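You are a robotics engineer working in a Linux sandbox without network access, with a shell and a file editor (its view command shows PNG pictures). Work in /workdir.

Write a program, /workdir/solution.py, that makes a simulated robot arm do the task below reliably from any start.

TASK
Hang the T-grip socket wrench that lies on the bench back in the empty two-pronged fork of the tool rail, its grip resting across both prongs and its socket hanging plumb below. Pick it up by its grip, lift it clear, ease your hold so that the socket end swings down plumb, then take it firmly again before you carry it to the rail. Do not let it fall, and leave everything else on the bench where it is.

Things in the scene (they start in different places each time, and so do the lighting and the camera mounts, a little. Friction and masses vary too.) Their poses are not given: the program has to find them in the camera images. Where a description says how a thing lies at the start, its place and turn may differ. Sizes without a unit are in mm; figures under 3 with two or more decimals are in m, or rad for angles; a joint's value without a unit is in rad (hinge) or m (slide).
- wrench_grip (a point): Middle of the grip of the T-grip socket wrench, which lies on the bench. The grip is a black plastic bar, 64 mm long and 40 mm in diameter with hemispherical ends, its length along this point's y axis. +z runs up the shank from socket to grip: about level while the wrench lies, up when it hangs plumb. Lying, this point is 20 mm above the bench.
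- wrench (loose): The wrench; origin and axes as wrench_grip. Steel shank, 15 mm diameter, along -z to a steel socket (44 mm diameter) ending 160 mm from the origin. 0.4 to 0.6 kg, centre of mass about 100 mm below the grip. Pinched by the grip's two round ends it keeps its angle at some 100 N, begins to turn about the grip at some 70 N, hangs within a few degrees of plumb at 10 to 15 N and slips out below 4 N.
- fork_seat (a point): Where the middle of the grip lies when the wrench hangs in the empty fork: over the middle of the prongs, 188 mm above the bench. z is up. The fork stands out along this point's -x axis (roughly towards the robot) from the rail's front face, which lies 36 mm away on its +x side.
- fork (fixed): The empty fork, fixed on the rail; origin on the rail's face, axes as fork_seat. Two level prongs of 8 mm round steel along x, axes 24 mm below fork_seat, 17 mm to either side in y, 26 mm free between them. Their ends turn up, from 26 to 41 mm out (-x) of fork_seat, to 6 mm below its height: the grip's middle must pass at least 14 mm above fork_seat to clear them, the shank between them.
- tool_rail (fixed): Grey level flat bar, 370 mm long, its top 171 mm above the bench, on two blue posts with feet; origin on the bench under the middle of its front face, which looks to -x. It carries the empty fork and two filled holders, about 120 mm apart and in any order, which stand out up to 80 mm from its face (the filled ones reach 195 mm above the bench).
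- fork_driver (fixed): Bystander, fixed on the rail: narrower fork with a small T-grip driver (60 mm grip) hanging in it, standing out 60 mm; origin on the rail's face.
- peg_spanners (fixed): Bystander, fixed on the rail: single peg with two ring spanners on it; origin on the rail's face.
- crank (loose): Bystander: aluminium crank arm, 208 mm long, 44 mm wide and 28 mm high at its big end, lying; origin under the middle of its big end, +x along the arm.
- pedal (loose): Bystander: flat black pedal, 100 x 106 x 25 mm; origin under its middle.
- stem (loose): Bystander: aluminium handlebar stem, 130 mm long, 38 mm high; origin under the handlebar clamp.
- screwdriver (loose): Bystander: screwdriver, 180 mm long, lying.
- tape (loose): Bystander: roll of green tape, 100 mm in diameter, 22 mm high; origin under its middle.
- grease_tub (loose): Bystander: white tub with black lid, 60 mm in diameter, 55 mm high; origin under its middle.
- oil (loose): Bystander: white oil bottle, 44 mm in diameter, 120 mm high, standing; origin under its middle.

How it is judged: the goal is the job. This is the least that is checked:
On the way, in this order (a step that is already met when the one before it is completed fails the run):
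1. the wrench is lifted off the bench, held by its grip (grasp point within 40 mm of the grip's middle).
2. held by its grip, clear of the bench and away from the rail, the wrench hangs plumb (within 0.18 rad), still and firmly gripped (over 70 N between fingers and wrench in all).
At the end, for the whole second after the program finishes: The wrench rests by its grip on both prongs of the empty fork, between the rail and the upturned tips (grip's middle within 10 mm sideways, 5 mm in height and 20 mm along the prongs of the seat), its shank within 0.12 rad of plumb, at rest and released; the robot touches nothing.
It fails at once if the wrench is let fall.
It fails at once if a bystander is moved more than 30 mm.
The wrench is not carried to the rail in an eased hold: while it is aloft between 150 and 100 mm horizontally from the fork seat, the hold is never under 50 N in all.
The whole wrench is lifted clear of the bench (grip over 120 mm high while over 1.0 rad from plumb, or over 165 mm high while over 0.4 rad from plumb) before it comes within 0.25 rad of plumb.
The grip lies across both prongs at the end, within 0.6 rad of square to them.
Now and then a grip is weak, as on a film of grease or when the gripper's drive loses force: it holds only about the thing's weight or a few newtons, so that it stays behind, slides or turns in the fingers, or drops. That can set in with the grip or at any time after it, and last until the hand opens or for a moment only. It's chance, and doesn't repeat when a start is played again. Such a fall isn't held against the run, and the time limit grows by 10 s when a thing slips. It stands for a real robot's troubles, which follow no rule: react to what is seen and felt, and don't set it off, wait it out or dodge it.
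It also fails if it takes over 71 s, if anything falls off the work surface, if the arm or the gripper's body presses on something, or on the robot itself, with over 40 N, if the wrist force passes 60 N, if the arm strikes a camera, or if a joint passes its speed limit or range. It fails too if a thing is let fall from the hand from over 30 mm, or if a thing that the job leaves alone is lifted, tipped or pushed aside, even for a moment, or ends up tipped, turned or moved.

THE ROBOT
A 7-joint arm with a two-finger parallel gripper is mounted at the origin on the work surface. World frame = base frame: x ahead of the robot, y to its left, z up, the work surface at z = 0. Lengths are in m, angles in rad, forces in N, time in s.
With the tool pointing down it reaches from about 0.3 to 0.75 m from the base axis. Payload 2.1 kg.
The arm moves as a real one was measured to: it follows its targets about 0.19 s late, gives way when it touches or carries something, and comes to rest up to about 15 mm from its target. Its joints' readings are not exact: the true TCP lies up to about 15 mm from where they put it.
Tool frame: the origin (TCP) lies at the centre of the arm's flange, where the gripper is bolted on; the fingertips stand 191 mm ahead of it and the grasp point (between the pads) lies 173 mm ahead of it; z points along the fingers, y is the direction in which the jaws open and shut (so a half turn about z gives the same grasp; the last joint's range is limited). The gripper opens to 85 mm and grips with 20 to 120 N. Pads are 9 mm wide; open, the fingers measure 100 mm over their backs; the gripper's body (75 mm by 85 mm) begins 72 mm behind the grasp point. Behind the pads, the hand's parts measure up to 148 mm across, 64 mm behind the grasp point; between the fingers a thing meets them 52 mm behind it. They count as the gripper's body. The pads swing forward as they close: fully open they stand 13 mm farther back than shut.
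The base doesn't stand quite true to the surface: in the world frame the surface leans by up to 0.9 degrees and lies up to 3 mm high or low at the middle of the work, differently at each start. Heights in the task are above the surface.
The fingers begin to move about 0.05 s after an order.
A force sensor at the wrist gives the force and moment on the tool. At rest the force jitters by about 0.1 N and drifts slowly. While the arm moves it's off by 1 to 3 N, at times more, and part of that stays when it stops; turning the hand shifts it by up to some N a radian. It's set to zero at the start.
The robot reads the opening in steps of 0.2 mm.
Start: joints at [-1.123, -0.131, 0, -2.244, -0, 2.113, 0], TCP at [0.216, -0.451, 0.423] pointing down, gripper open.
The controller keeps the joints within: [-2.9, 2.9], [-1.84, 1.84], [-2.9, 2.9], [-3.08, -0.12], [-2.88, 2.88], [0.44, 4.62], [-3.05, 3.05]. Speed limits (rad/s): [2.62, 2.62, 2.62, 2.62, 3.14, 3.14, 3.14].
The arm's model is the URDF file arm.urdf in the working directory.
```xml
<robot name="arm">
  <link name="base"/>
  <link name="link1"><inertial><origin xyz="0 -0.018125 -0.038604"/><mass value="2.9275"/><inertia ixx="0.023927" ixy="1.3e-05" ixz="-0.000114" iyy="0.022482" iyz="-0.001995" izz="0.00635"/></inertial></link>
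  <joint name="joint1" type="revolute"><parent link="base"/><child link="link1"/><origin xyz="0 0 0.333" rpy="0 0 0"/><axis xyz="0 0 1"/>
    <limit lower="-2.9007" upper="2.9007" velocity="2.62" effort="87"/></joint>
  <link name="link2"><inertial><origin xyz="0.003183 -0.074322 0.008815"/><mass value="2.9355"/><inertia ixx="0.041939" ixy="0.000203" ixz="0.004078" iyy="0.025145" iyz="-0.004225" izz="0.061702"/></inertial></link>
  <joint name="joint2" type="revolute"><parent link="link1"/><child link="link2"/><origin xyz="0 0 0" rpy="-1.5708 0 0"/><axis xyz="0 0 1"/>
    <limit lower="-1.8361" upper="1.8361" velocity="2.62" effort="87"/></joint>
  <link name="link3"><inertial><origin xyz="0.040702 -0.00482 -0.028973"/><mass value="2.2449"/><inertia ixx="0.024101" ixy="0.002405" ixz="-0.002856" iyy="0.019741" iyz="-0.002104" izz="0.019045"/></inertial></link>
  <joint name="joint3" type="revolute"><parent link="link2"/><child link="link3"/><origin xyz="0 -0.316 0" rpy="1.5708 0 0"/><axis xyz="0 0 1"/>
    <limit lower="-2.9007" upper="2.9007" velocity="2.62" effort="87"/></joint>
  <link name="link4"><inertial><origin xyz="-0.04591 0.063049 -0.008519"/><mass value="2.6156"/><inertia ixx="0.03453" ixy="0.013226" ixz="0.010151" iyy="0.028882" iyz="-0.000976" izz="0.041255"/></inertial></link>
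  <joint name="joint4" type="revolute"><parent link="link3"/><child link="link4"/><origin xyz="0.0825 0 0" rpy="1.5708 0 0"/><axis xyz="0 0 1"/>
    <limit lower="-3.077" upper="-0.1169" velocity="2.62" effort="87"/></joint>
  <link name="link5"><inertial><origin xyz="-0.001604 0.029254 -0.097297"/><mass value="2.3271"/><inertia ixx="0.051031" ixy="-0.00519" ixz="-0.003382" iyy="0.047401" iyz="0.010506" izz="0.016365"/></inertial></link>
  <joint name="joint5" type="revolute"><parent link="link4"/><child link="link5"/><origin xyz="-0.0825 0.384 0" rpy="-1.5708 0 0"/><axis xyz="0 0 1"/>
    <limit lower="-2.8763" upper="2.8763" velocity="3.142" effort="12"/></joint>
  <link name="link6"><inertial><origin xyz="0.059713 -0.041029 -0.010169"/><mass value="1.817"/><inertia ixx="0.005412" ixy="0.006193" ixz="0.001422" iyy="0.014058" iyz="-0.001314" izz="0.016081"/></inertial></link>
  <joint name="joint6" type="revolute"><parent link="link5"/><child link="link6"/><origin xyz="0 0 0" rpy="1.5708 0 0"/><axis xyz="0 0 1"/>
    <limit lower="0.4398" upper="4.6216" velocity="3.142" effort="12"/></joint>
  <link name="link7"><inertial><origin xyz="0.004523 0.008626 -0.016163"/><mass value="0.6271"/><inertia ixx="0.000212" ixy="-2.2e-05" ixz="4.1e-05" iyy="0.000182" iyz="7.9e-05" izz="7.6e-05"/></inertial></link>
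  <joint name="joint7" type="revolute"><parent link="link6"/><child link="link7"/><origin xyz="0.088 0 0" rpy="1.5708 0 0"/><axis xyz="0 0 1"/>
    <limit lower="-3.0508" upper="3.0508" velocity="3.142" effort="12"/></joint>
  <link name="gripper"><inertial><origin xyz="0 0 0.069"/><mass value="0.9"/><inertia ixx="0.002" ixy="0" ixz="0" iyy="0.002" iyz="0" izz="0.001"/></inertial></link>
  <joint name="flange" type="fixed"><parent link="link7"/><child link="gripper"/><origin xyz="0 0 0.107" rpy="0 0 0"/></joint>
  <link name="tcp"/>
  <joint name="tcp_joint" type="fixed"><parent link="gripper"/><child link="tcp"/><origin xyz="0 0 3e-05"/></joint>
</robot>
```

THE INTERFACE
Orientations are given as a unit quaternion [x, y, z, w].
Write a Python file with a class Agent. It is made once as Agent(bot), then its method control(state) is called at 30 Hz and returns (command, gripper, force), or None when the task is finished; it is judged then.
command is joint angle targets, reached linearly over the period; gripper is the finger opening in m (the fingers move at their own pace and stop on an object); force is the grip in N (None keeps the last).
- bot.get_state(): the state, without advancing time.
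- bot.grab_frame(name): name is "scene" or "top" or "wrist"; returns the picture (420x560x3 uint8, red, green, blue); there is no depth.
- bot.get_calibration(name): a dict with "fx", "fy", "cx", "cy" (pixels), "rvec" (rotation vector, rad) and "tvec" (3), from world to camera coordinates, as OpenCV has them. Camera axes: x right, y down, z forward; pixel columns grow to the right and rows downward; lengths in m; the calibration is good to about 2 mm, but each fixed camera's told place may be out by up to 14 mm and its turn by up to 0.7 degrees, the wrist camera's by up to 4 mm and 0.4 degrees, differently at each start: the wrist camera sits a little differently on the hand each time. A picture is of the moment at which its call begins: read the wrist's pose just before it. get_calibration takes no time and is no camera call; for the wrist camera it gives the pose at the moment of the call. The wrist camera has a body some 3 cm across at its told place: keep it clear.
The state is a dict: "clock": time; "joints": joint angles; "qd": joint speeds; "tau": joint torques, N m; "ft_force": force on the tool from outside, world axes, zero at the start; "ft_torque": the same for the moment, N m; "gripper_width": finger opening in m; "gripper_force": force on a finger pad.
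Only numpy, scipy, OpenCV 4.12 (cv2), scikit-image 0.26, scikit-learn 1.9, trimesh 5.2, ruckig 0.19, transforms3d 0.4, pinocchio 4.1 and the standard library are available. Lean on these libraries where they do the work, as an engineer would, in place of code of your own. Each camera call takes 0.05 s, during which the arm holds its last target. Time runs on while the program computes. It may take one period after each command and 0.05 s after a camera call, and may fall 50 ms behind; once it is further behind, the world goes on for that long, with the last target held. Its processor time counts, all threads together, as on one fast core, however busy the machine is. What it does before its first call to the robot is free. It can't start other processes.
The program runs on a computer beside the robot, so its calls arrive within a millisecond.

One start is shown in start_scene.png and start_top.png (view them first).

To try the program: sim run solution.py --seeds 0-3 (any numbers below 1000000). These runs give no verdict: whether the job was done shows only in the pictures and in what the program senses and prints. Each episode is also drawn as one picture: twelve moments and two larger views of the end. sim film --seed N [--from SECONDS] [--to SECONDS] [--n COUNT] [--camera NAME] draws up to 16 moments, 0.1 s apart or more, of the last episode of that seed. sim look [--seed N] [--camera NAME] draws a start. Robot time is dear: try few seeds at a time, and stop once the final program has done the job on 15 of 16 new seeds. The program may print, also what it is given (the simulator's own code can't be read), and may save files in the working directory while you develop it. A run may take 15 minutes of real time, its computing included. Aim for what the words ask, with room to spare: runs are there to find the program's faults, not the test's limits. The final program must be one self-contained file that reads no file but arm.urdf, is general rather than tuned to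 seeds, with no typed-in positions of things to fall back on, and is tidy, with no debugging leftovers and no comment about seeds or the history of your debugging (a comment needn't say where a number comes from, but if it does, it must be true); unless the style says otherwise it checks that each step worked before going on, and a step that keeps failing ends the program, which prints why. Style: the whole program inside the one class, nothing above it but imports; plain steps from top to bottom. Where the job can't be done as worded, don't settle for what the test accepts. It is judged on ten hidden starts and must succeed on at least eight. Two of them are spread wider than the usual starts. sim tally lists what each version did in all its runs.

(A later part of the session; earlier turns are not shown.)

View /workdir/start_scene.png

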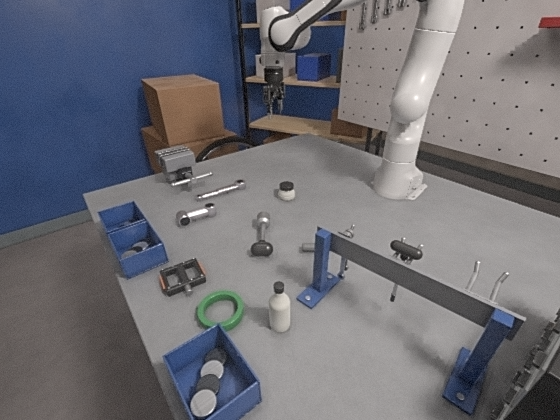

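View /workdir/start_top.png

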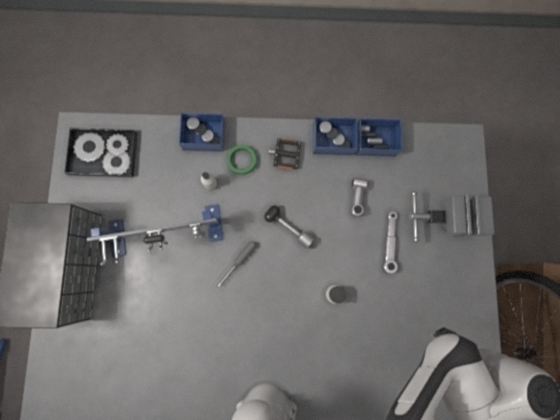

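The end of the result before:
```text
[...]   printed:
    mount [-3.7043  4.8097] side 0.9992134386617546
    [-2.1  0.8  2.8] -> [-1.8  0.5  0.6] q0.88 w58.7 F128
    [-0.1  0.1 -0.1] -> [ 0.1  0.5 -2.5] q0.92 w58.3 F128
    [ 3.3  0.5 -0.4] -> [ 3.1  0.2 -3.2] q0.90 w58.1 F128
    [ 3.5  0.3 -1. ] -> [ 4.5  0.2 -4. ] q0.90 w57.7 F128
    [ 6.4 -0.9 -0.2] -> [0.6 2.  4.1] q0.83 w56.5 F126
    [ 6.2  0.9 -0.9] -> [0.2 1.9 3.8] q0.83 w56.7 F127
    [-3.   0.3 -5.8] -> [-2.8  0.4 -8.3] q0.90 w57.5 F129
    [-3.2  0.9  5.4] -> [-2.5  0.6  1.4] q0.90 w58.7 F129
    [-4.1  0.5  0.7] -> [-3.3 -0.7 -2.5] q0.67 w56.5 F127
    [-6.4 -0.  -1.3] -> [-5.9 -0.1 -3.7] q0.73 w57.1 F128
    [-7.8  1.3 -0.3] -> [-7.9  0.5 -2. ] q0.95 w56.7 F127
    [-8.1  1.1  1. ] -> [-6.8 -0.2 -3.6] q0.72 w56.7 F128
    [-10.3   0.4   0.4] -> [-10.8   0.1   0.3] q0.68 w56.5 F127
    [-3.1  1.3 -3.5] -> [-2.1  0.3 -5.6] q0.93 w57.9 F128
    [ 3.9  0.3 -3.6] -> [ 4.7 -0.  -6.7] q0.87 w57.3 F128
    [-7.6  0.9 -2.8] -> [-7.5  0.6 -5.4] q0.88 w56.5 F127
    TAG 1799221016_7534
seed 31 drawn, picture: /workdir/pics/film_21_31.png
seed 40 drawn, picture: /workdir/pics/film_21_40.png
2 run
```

```bash
cd /workdir && mkdir -p data/w && for s in 5 6 7 8 11 23 26 31 40 95 1 2 3 4 9 10 12 13 14 15 16 17 18 19; do p=$(sim look --seed $s --camera wrist | grep -o '/workdir/pics/[^ ]*png' | head -1); cp $p data/w/$s.png; done; python - <<'E'
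import cv2,numpy as np
ims=[]
for s in (23,95,31,40):
    im=cv2.imread(f'/workdir/data/w/{s}.png');print(im.shape)
    im=cv2.resize(im[245:420,90:430],None,fx=4,fy=4,interpolation=cv2.INTER_CUBIC)[:520];cv2.putText(im,str(s),(5,25),0,1,(0,255,255));ims.append(im)
cv2.imwrite('/workdir/data/sheet.png',np.vstack(ims))
E
```

View /workdir/data/sheet.png

```text
(420, 560, 3)
(420, 560, 3)
(420, 560, 3)
(420, 560, 3)
```

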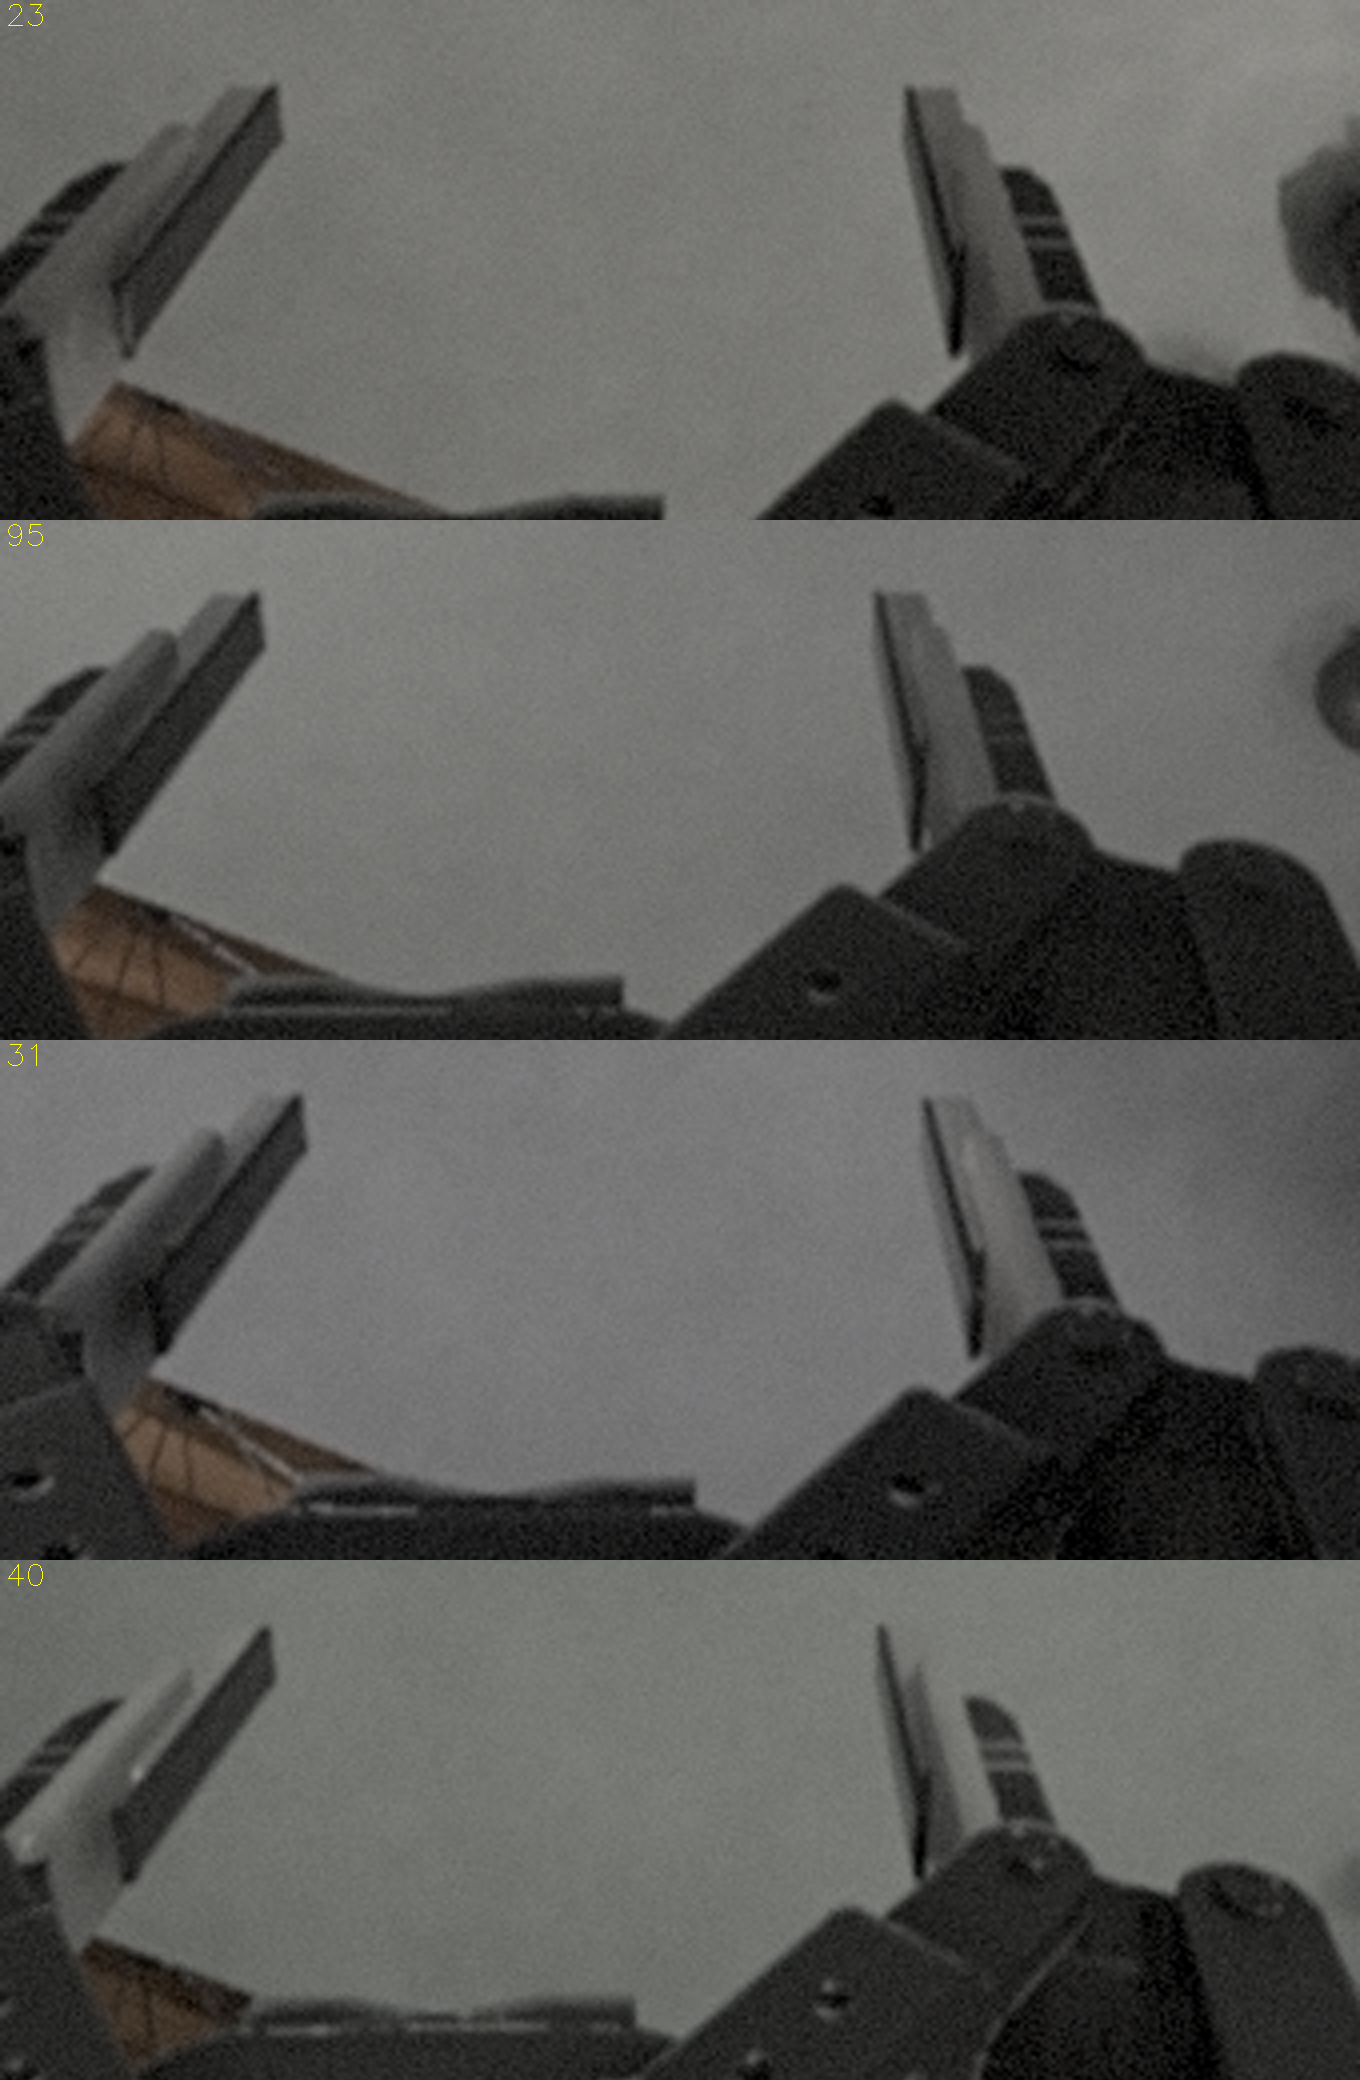

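```bash
cd /workdir && cat > dev/padfit.py <<'E'
import pickle,glob,sys
exec(open('solution.py').read())
np.set_printoptions(precision=2,suppress=True,linewidth=200)
d=pickle.load(open(sorted(glob.glob('data/p0*'))[0],'rb'))
log,sh,notes=pickle.load(open(glob.glob('data/r_1799220460*')[0],'rb'))
a=Agent(None)
t,v=sh[1];pin.framesForwardKinematics(a.model,a.data,v.joints);T=a.data.oMf[a.tcp]
H=np.eye(4);H[:3,:3]=T.rotation@np.diag([1,-1,-1]);H[:3,3]=T.translation+.173*T.rotation[:,2]
M=v.matrix@H;print(np.linalg.inv(H)@np.r_[v.eye,1]*1e3);print(cv2.decomposeProjectionMatrix(M)[0], M[2,:3])
def pr(p): s=p@M[:,:3].T+M[:,3];return s[...,:2]/s[...,2:]
def model(g):
    gap,tip,top,rim,hw=g[:5];R=[]
    def seg(p,q,n,c): R.append(np.c_[np.linspace(p,q,c+4)[2:-2],np.tile(n,(c,1))])
    seg([-hw,gap+rim,tip],[-hw,gap+rim,top],[0,1,0],16)
    seg([hw,gap,tip],[hw,gap,top],[0,-1,0],16)
    seg([-hw,gap,tip],[hw,gap,tip],[0,-1,0],6)
    seg([-hw,-gap-rim,tip],[-hw,-gap-rim,top],[0,-1,0],16)
    seg([-hw,-gap-rim,top],[hw,-gap-rim,top],[0,-1,0],8)
    return np.vstack(R)
def match(grey,m,mount,reach):
    px=pr(m[:,:3]-mount);out=[]
    n=[];i=0
    for c in (16,16,6,16,8):
        tt=px[i+c-1]-px[i];tt/=np.linalg.norm(tt);nn=tt[::-1]*[1,-1];nn*=np.sign(nn@(pr(m[i,:3]-mount+.001*m[i,3:])-px[i]));n+=[nn]*c;i+=c
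    n=np.array(n);st=np.arange(-reach-.5,reach+.6,.125);sm=cv2.GaussianBlur(grey,(0,0),.7)
    L=px[:,None]+st[:,None]*n[:,None];P=np.mean([a.sample(sm,L+k*n[:,None,::-1]*[1,-1]) for k in(-1,0,1)],0)
    rise=(P[:,8:]-P[:,:-8])/(P[:,8:]+P[:,:-8]+60);st=st[4:-4];b=(rise*(1-.4*(st/reach)**2)).argmax(1)
    return px+st[b][:,None]*n,n
def coarse(grey,m):
    G=a.grid(*[np.arange(-.009,.0091,.0007)]*3);l=cv2.GaussianBlur(np.log(grey+5),(0,0),1)
    e,n=match(grey,m,np.zeros(3),1);px=pr(m[None,:,:3]-G[:,None])
    return G[np.tanh((a.sample(l,px+n)-a.sample(l,px-n))/.2).mean(1).argmax()]
seeds=[6,7,8,11,23,26,31,40,95,5,1,2,3,4,9,10,12,13,14,15,16,17,18,19]
half={7:(-3.8,3.1),11:(-5.8,-.5),6:(-2.8,.8),8:(-3.8,2.8),26:(-5.65,3.3),23:(-3.9,1.1),95:(-3.4,5.7),31:(-.2,-1.9),40:(-3.7,4.8)}
ims=[cv2.imread(f'data/w/{s}.png') for s in seeds];greys=[i.mean(2,dtype=np.float32) for i in ims]
g=np.array(list(map(float,sys.argv[1:6])))/1e3;m=model(g);out=[]
for s,grey,im in zip(seeds,greys,ims):
    mt=coarse(grey,m)
    for r in (3,2,2):
        e,n=match(grey,m,mt,r);f=lambda x:((pr(m[:,:3]-x/1e3)-e)*n).sum(1);mt=least_squares(f,mt*1e3,loss='cauchy',f_scale=.5).x/1e3
    r=f(mt*1e3);print(s,mt*1e3,'diff',(np.array(half[s])-mt[:2]*1e3) if s in half else '',np.array([np.median(x) for x in np.split(r,[16,32,38,54])]),'%.2f'%np.mean(abs(r)<1))
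    K=5;I=cv2.resize(im,None,fx=K,fy=K,interpolation=cv2.INTER_CUBIC)
    for p in pr(m[:,:3]-mt): cv2.circle(I,tuple(((p+.5)*K-.5).round().astype(int).tolist()),1,(0,0,255),-1)
    out.append(np.hstack([I[250*K:345*K,105*K:180*K],I[250*K:345*K,300*K:345*K]]))
cv2.imwrite('data/sheet.png',np.vstack([np.hstack(out[i:i+3]) for i in range(0,9,3)]))
E
python dev/padfit.py 42.5 -5 33 1 4.5
```

View /workdir/data/sheet.png

```text
[ -84.57   21.4   154.67 1000.  ]
[[314.15   0.   277.48]
 [  0.   314.15 207.74]
 [  0.     0.     1.  ]] [ 0.3  -0.   -0.95]
6 [-0.34 -0.46 -5.23] diff [-2.46  1.26] [0.15 0.11 0.41 0.01 0.82] 0.92
7 [ -0.22   1.77 -10.37] diff [-3.58  1.33] [ 0.27  0.11  0.48 -0.02  0.03] 0.94
8 [-0.86  2.12 -9.9 ] diff [-2.94  0.68] [ 0.12  0.01  0.75 -0.    0.09] 0.89
11 [-3.15 -0.4  -8.76] diff [-2.65 -0.1 ] [0.25 0.25 1.   0.   0.01] 0.92
23 [-0.64  0.49 -9.74] diff [-3.26  0.61] [ 0.14  0.23 -0.08 -0.02  0.05] 0.97
26 [-3.08  1.67 -4.15] diff [-2.57  1.63] [ 0.16  2.02  0.65 -0.05  0.24] 0.69
31 [ 2.17 -2.06 -9.67] diff [-2.37  0.16] [0.34 0.23 1.29 0.02 0.1 ] 0.92
40 [-0.17  2.84 -7.62] diff [-3.53  1.96] [ 1.23  1.43 -0.52  0.01  0.05] 0.52
95 [-0.62  3.94 -9.51] diff [-2.78  1.76] [0.2  0.86 0.67 0.   0.03] 0.89
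5 [ 2.75 -0.05 -7.58] diff  [ 0.14  0.23 -0.41  0.07 -0.01] 0.95
1 [-1.81  3.37 -9.54] diff  [ 0.27  1.1   0.53 -0.01  0.1 ] 0.82
2 [ -2.78   0.31 -10.35] diff  [ 0.14  0.12 -0.63  0.04  0.  ] 0.95
3 [ 0.37  0.7  -4.85] diff  [ 0.18  0.13  0.43 -0.03  0.14] 0.95
4 [ 0.9   0.25 -7.7 ] diff  [0.96 1.91 0.22 0.01 0.06] 0.71
9 [  0.14  -0.74 -10.44] diff  [ 0.13  0.25 -0.75  0.02 -0.07] 0.94
10 [-2.41  3.3  -7.69] diff  [ 0.24  0.26 -0.05  0.01 -0.  ] 0.94
12 [ 1.58  1.14 -6.22] diff  [ 0.11  0.14  0.13 -0.01  0.08] 0.98
13 [ 0.19 -1.19 -4.27] diff  [ 0.18  0.01  0.37 -0.02  0.15] 0.92
14 [-1.49 -0.06 -7.52] diff  [ 0.    0.12 -0.25  0.01 -0.04] 0.95
15 [ 0.97  4.46 -9.65] diff  [ 0.12  0.2  -0.33  0.11 -0.  ] 0.95
16 [-1.67  1.47 -5.77] diff  [0.25 0.13 0.69 0.   0.09] 0.95
17 [ 2.58  1.56 -5.91] diff  [0.24 0.14 0.27 0.01 0.55] 0.89
18 [-2.2   0.23 -6.94] diff  [ 0.23  2.02  0.63 -0.07 -0.  ] 0.65
19 [-0.38  2.9  -9.53] diff  [ 0.2   0.12  0.68 -0.01  0.14] 0.95
```

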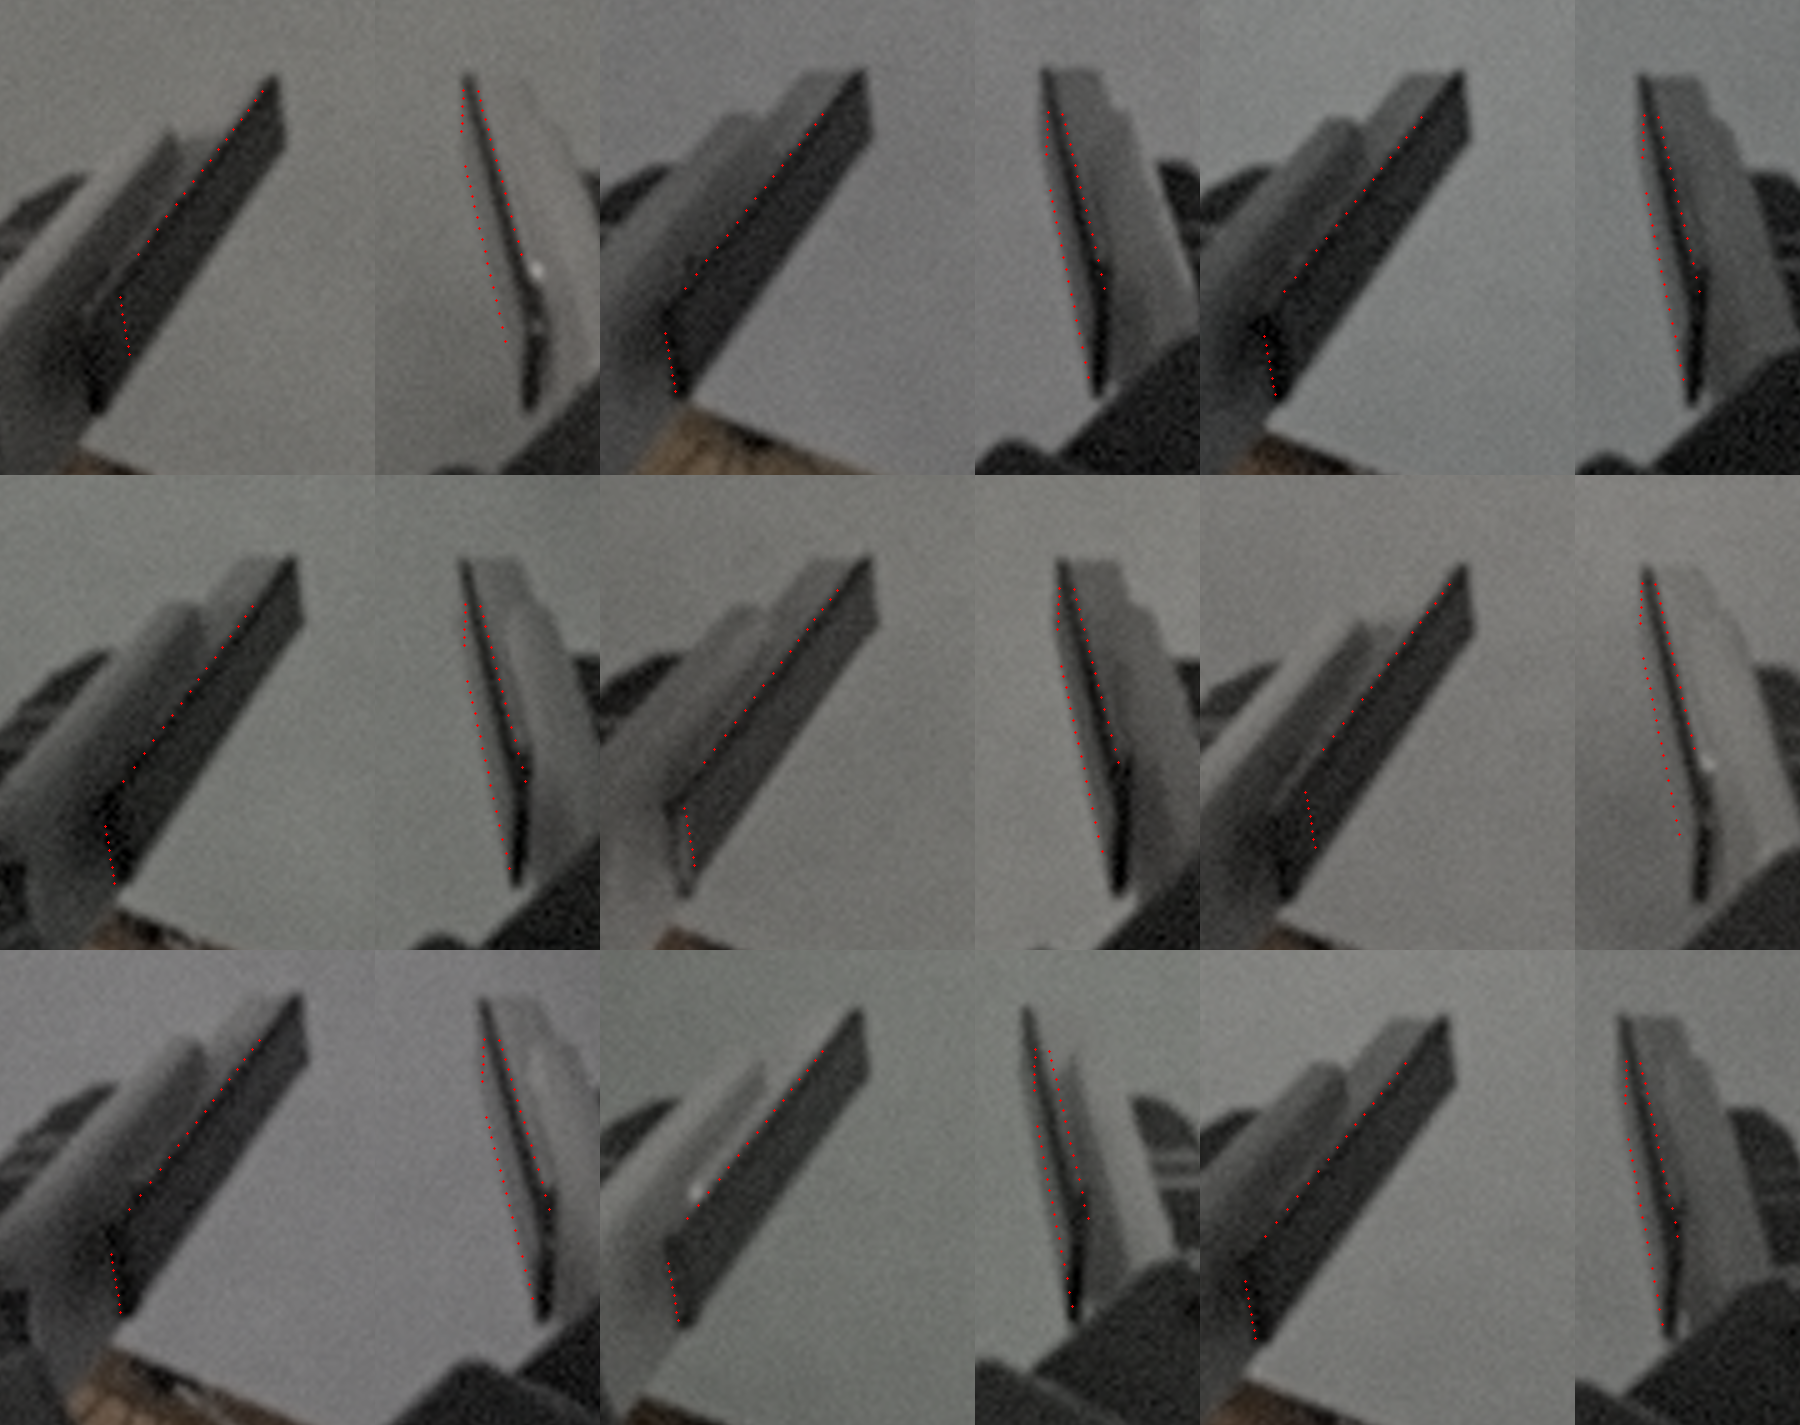

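```bash
cd /workdir && python - <<'E'
s=open('dev/padfit.py').read()
s=s.replace("    return np.vstack(R)","    return np.vstack(R)*[1,-1,1,1,-1,1]")
s=s.replace("def pr(p)","print(a.relative(v.hand,v.eye))\ndef pr(p)")
open('dev/padfit.py','w').write(s)
E
python dev/padfit.py 42.5 -5 33 1 4.5
```

View /workdir/data/sheet.png

```text
[ -84.57   21.4   154.67 1000.  ]
[[314.15   0.   277.48]
 [  0.   314.15 207.74]
 [  0.     0.     1.  ]] [ 0.3  -0.   -0.95]
[-0.08  0.02  0.16]
6 [-0.29 -0.43 -7.76] diff [-2.51  1.23] [ 0.08  1.36 -0.14  0.11 -1.52] 0.65
7 [-0.17  1.88 -5.51] diff [-3.63  1.22] [ 0.21  1.04 -0.16  0.1  -1.27] 0.66
8 [-0.74  2.16 -5.4 ] diff [-3.06  0.64] [ 0.14  1.36 -0.15  0.13 -1.46] 0.61
11 [-3.1  -0.33 -6.14] diff [-2.7  -0.17] [ 0.24  1.26 -1.92  0.1  -0.22] 0.65
23 [-0.56  0.55 -7.38] diff [-3.34  0.55] [ 0.13  1.37 -0.1   0.07 -1.95] 0.61
26 [ -3.07   1.69 -10.  ] diff [-2.58  1.61] [ 0.15  1.48 -2.    0.13 -0.25] 0.66
31 [ 2.21 -1.89 -9.  ] diff [-2.41 -0.01] [ 0.29  1.21 -1.72  0.13 -0.16] 0.65
40 [-0.74  3.49 -1.84] diff [-2.96  1.31] [ 0.26  1.11 -0.09  0.08 -1.58] 0.66
95 [-0.58  4.03 -4.62] diff [-2.82  1.67] [ 0.11  1.39 -0.1   0.12 -1.2 ] 0.65
5 [ 2.82 -0.02 -6.57] diff  [ 0.09  1.29 -2.1   0.11 -0.28] 0.65
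1 [-1.73  3.45 -5.83] diff  [ 0.12  1.25 -0.23  0.13 -0.92] 0.71
2 [-2.7   0.37 -4.12] diff  [ 0.12  1.25 -0.14  0.1  -1.39] 0.61
3 [ 0.43  0.76 -9.93] diff  [ 0.13  1.25 -1.94  0.23 -0.4 ] 0.65
4 [ 0.56  0.71 -2.02] diff  [ 0.21  1.17 -0.14  0.03 -1.65] 0.61
9 [ 0.23 -0.67 -9.48] diff  [ 0.17  0.96 -2.59  0.07 -0.3 ] 0.84
10 [-2.34  3.35 -3.31] diff  [ 0.11  1.14 -0.15  0.15 -1.26] 0.61
12 [ 1.68  1.21 -7.16] diff  [ 0.13  1.36 -0.1   0.09 -1.68] 0.65
13 [  0.23  -1.12 -10.  ] diff  [ 0.1   1.15 -1.64  0.19 -0.35] 0.66
14 [-1.37 -0.05 -5.7 ] diff  [ 0.18  1.38 -0.21  0.1  -1.75] 0.61
15 [ 1.07  4.49 -6.96] diff  [ 0.19  1.18 -0.05  0.13 -1.69] 0.61
16 [-1.5   1.56 -6.45] diff  [ 0.3   0.76 -0.17  0.14 -1.23] 0.89
17 [  3.38   1.91 -12.81] diff  [ 1.22  0.27  0.06 -0.01  0.03] 0.66
18 [-2.15  0.31 -7.41] diff  [ 0.11  1.39 -0.08  0.01 -1.97] 0.63
19 [-0.08  2.97 -4.23] diff  [ 0.35  0.77 -0.15  0.13 -0.91] 0.95
```

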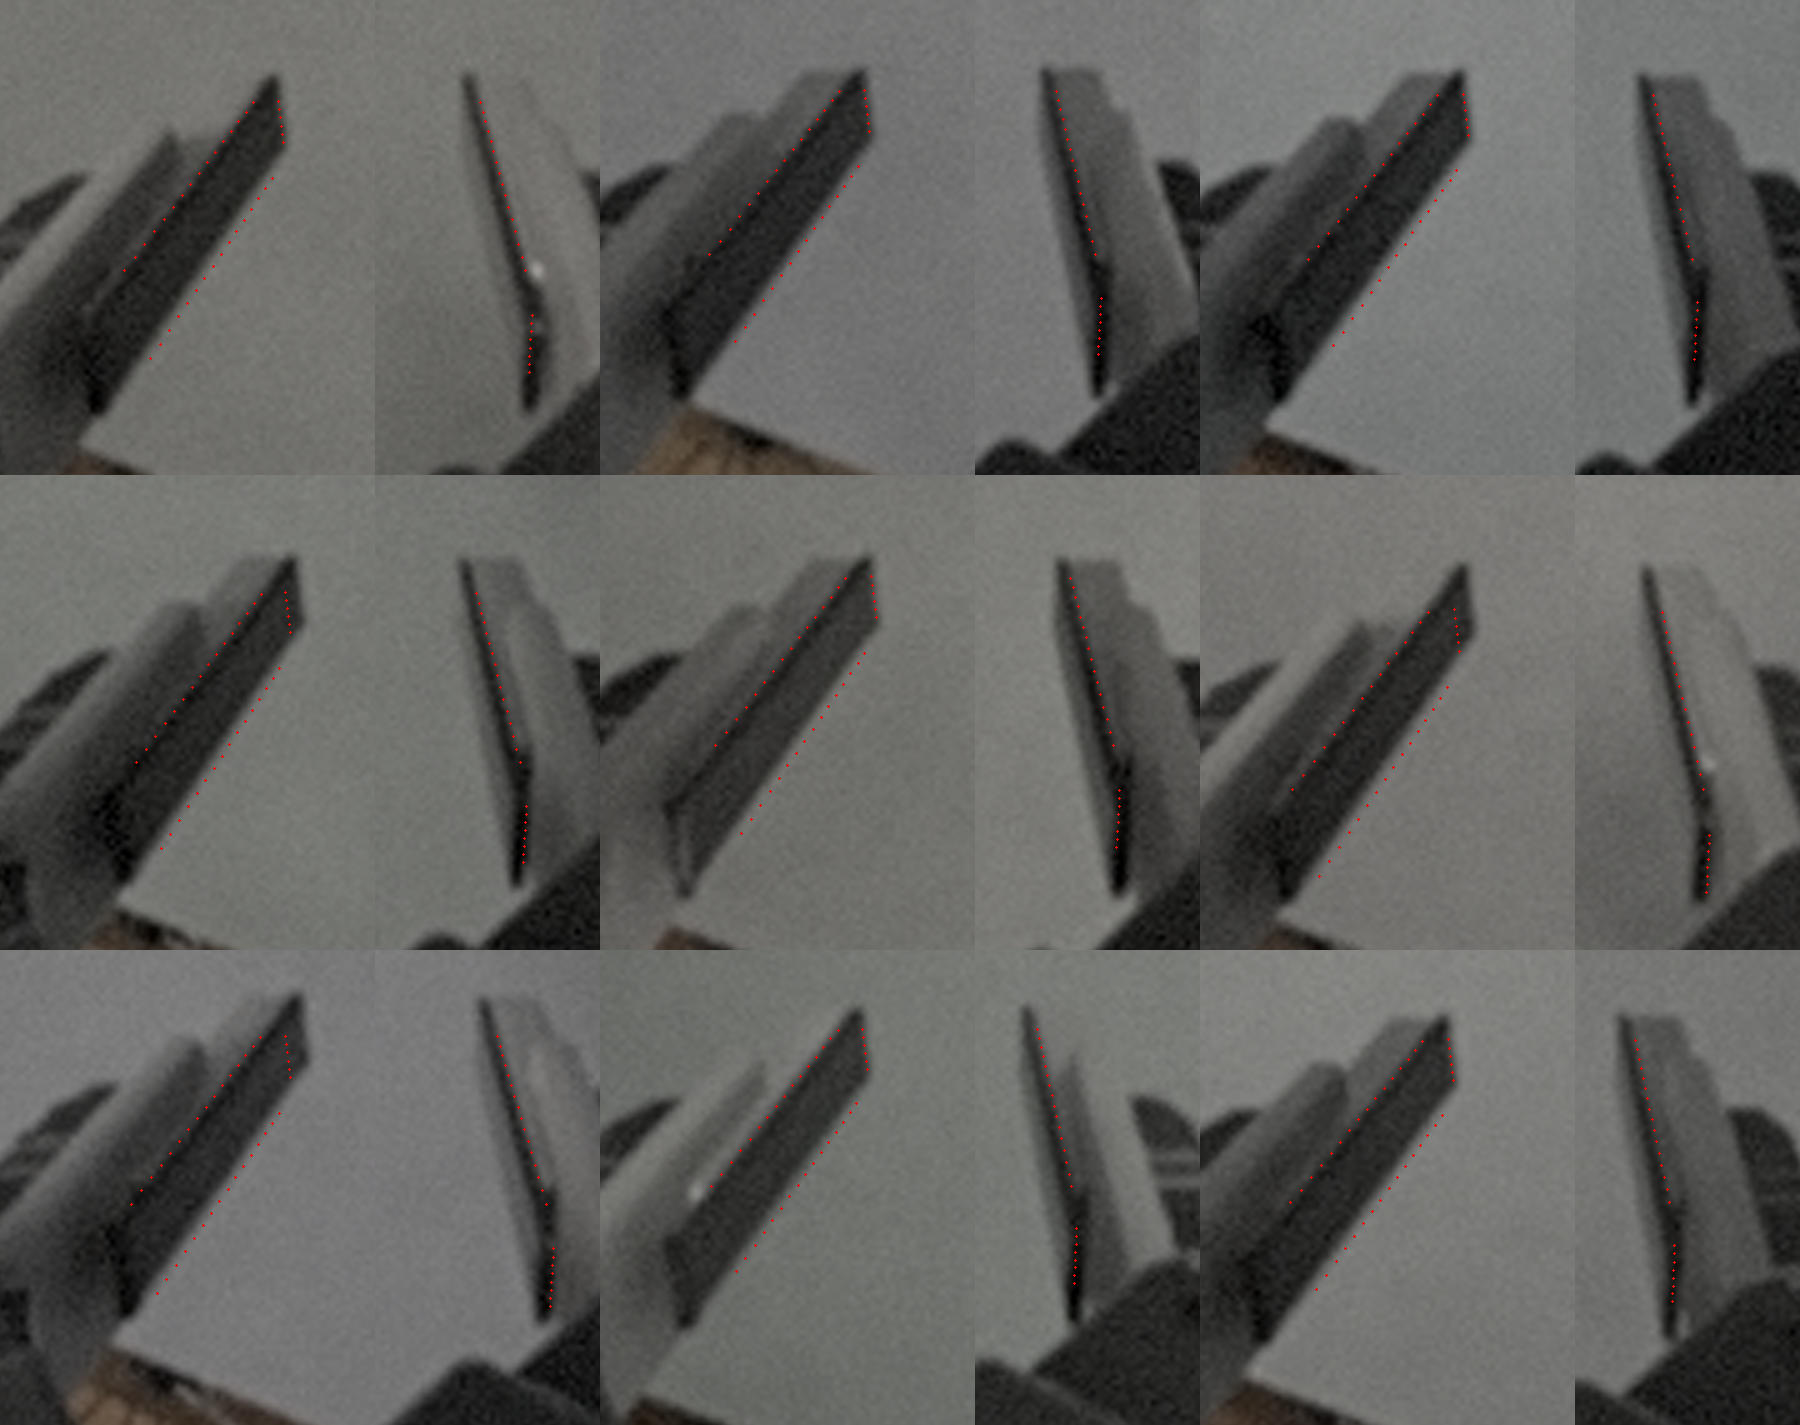

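```bash
cd /workdir && sim film --seed 95 --from 42.5 --to 48 --n 16 --camera wrist; sim film --seed 23 --from 53 --to 60.5 --n 16 --camera wrist;  sim film --seed 23 --from 34 --to 38.8 --n 16 --camera wrist; sim film --seed 23 --from 16 --to 20.6 --n 16 --camera wrist
```

```text
picture: /workdir/pics/part_2_95.png
picture: /workdir/pics/part_3_23.png
picture: /workdir/pics/part_4_23.png
picture: /workdir/pics/part_5_23.png
```

View /workdir/pics/part_2_95.png

View /workdir/pics/part_3_23.png

View /workdir/pics/part_4_23.png

View /workdir/pics/part_5_23.png

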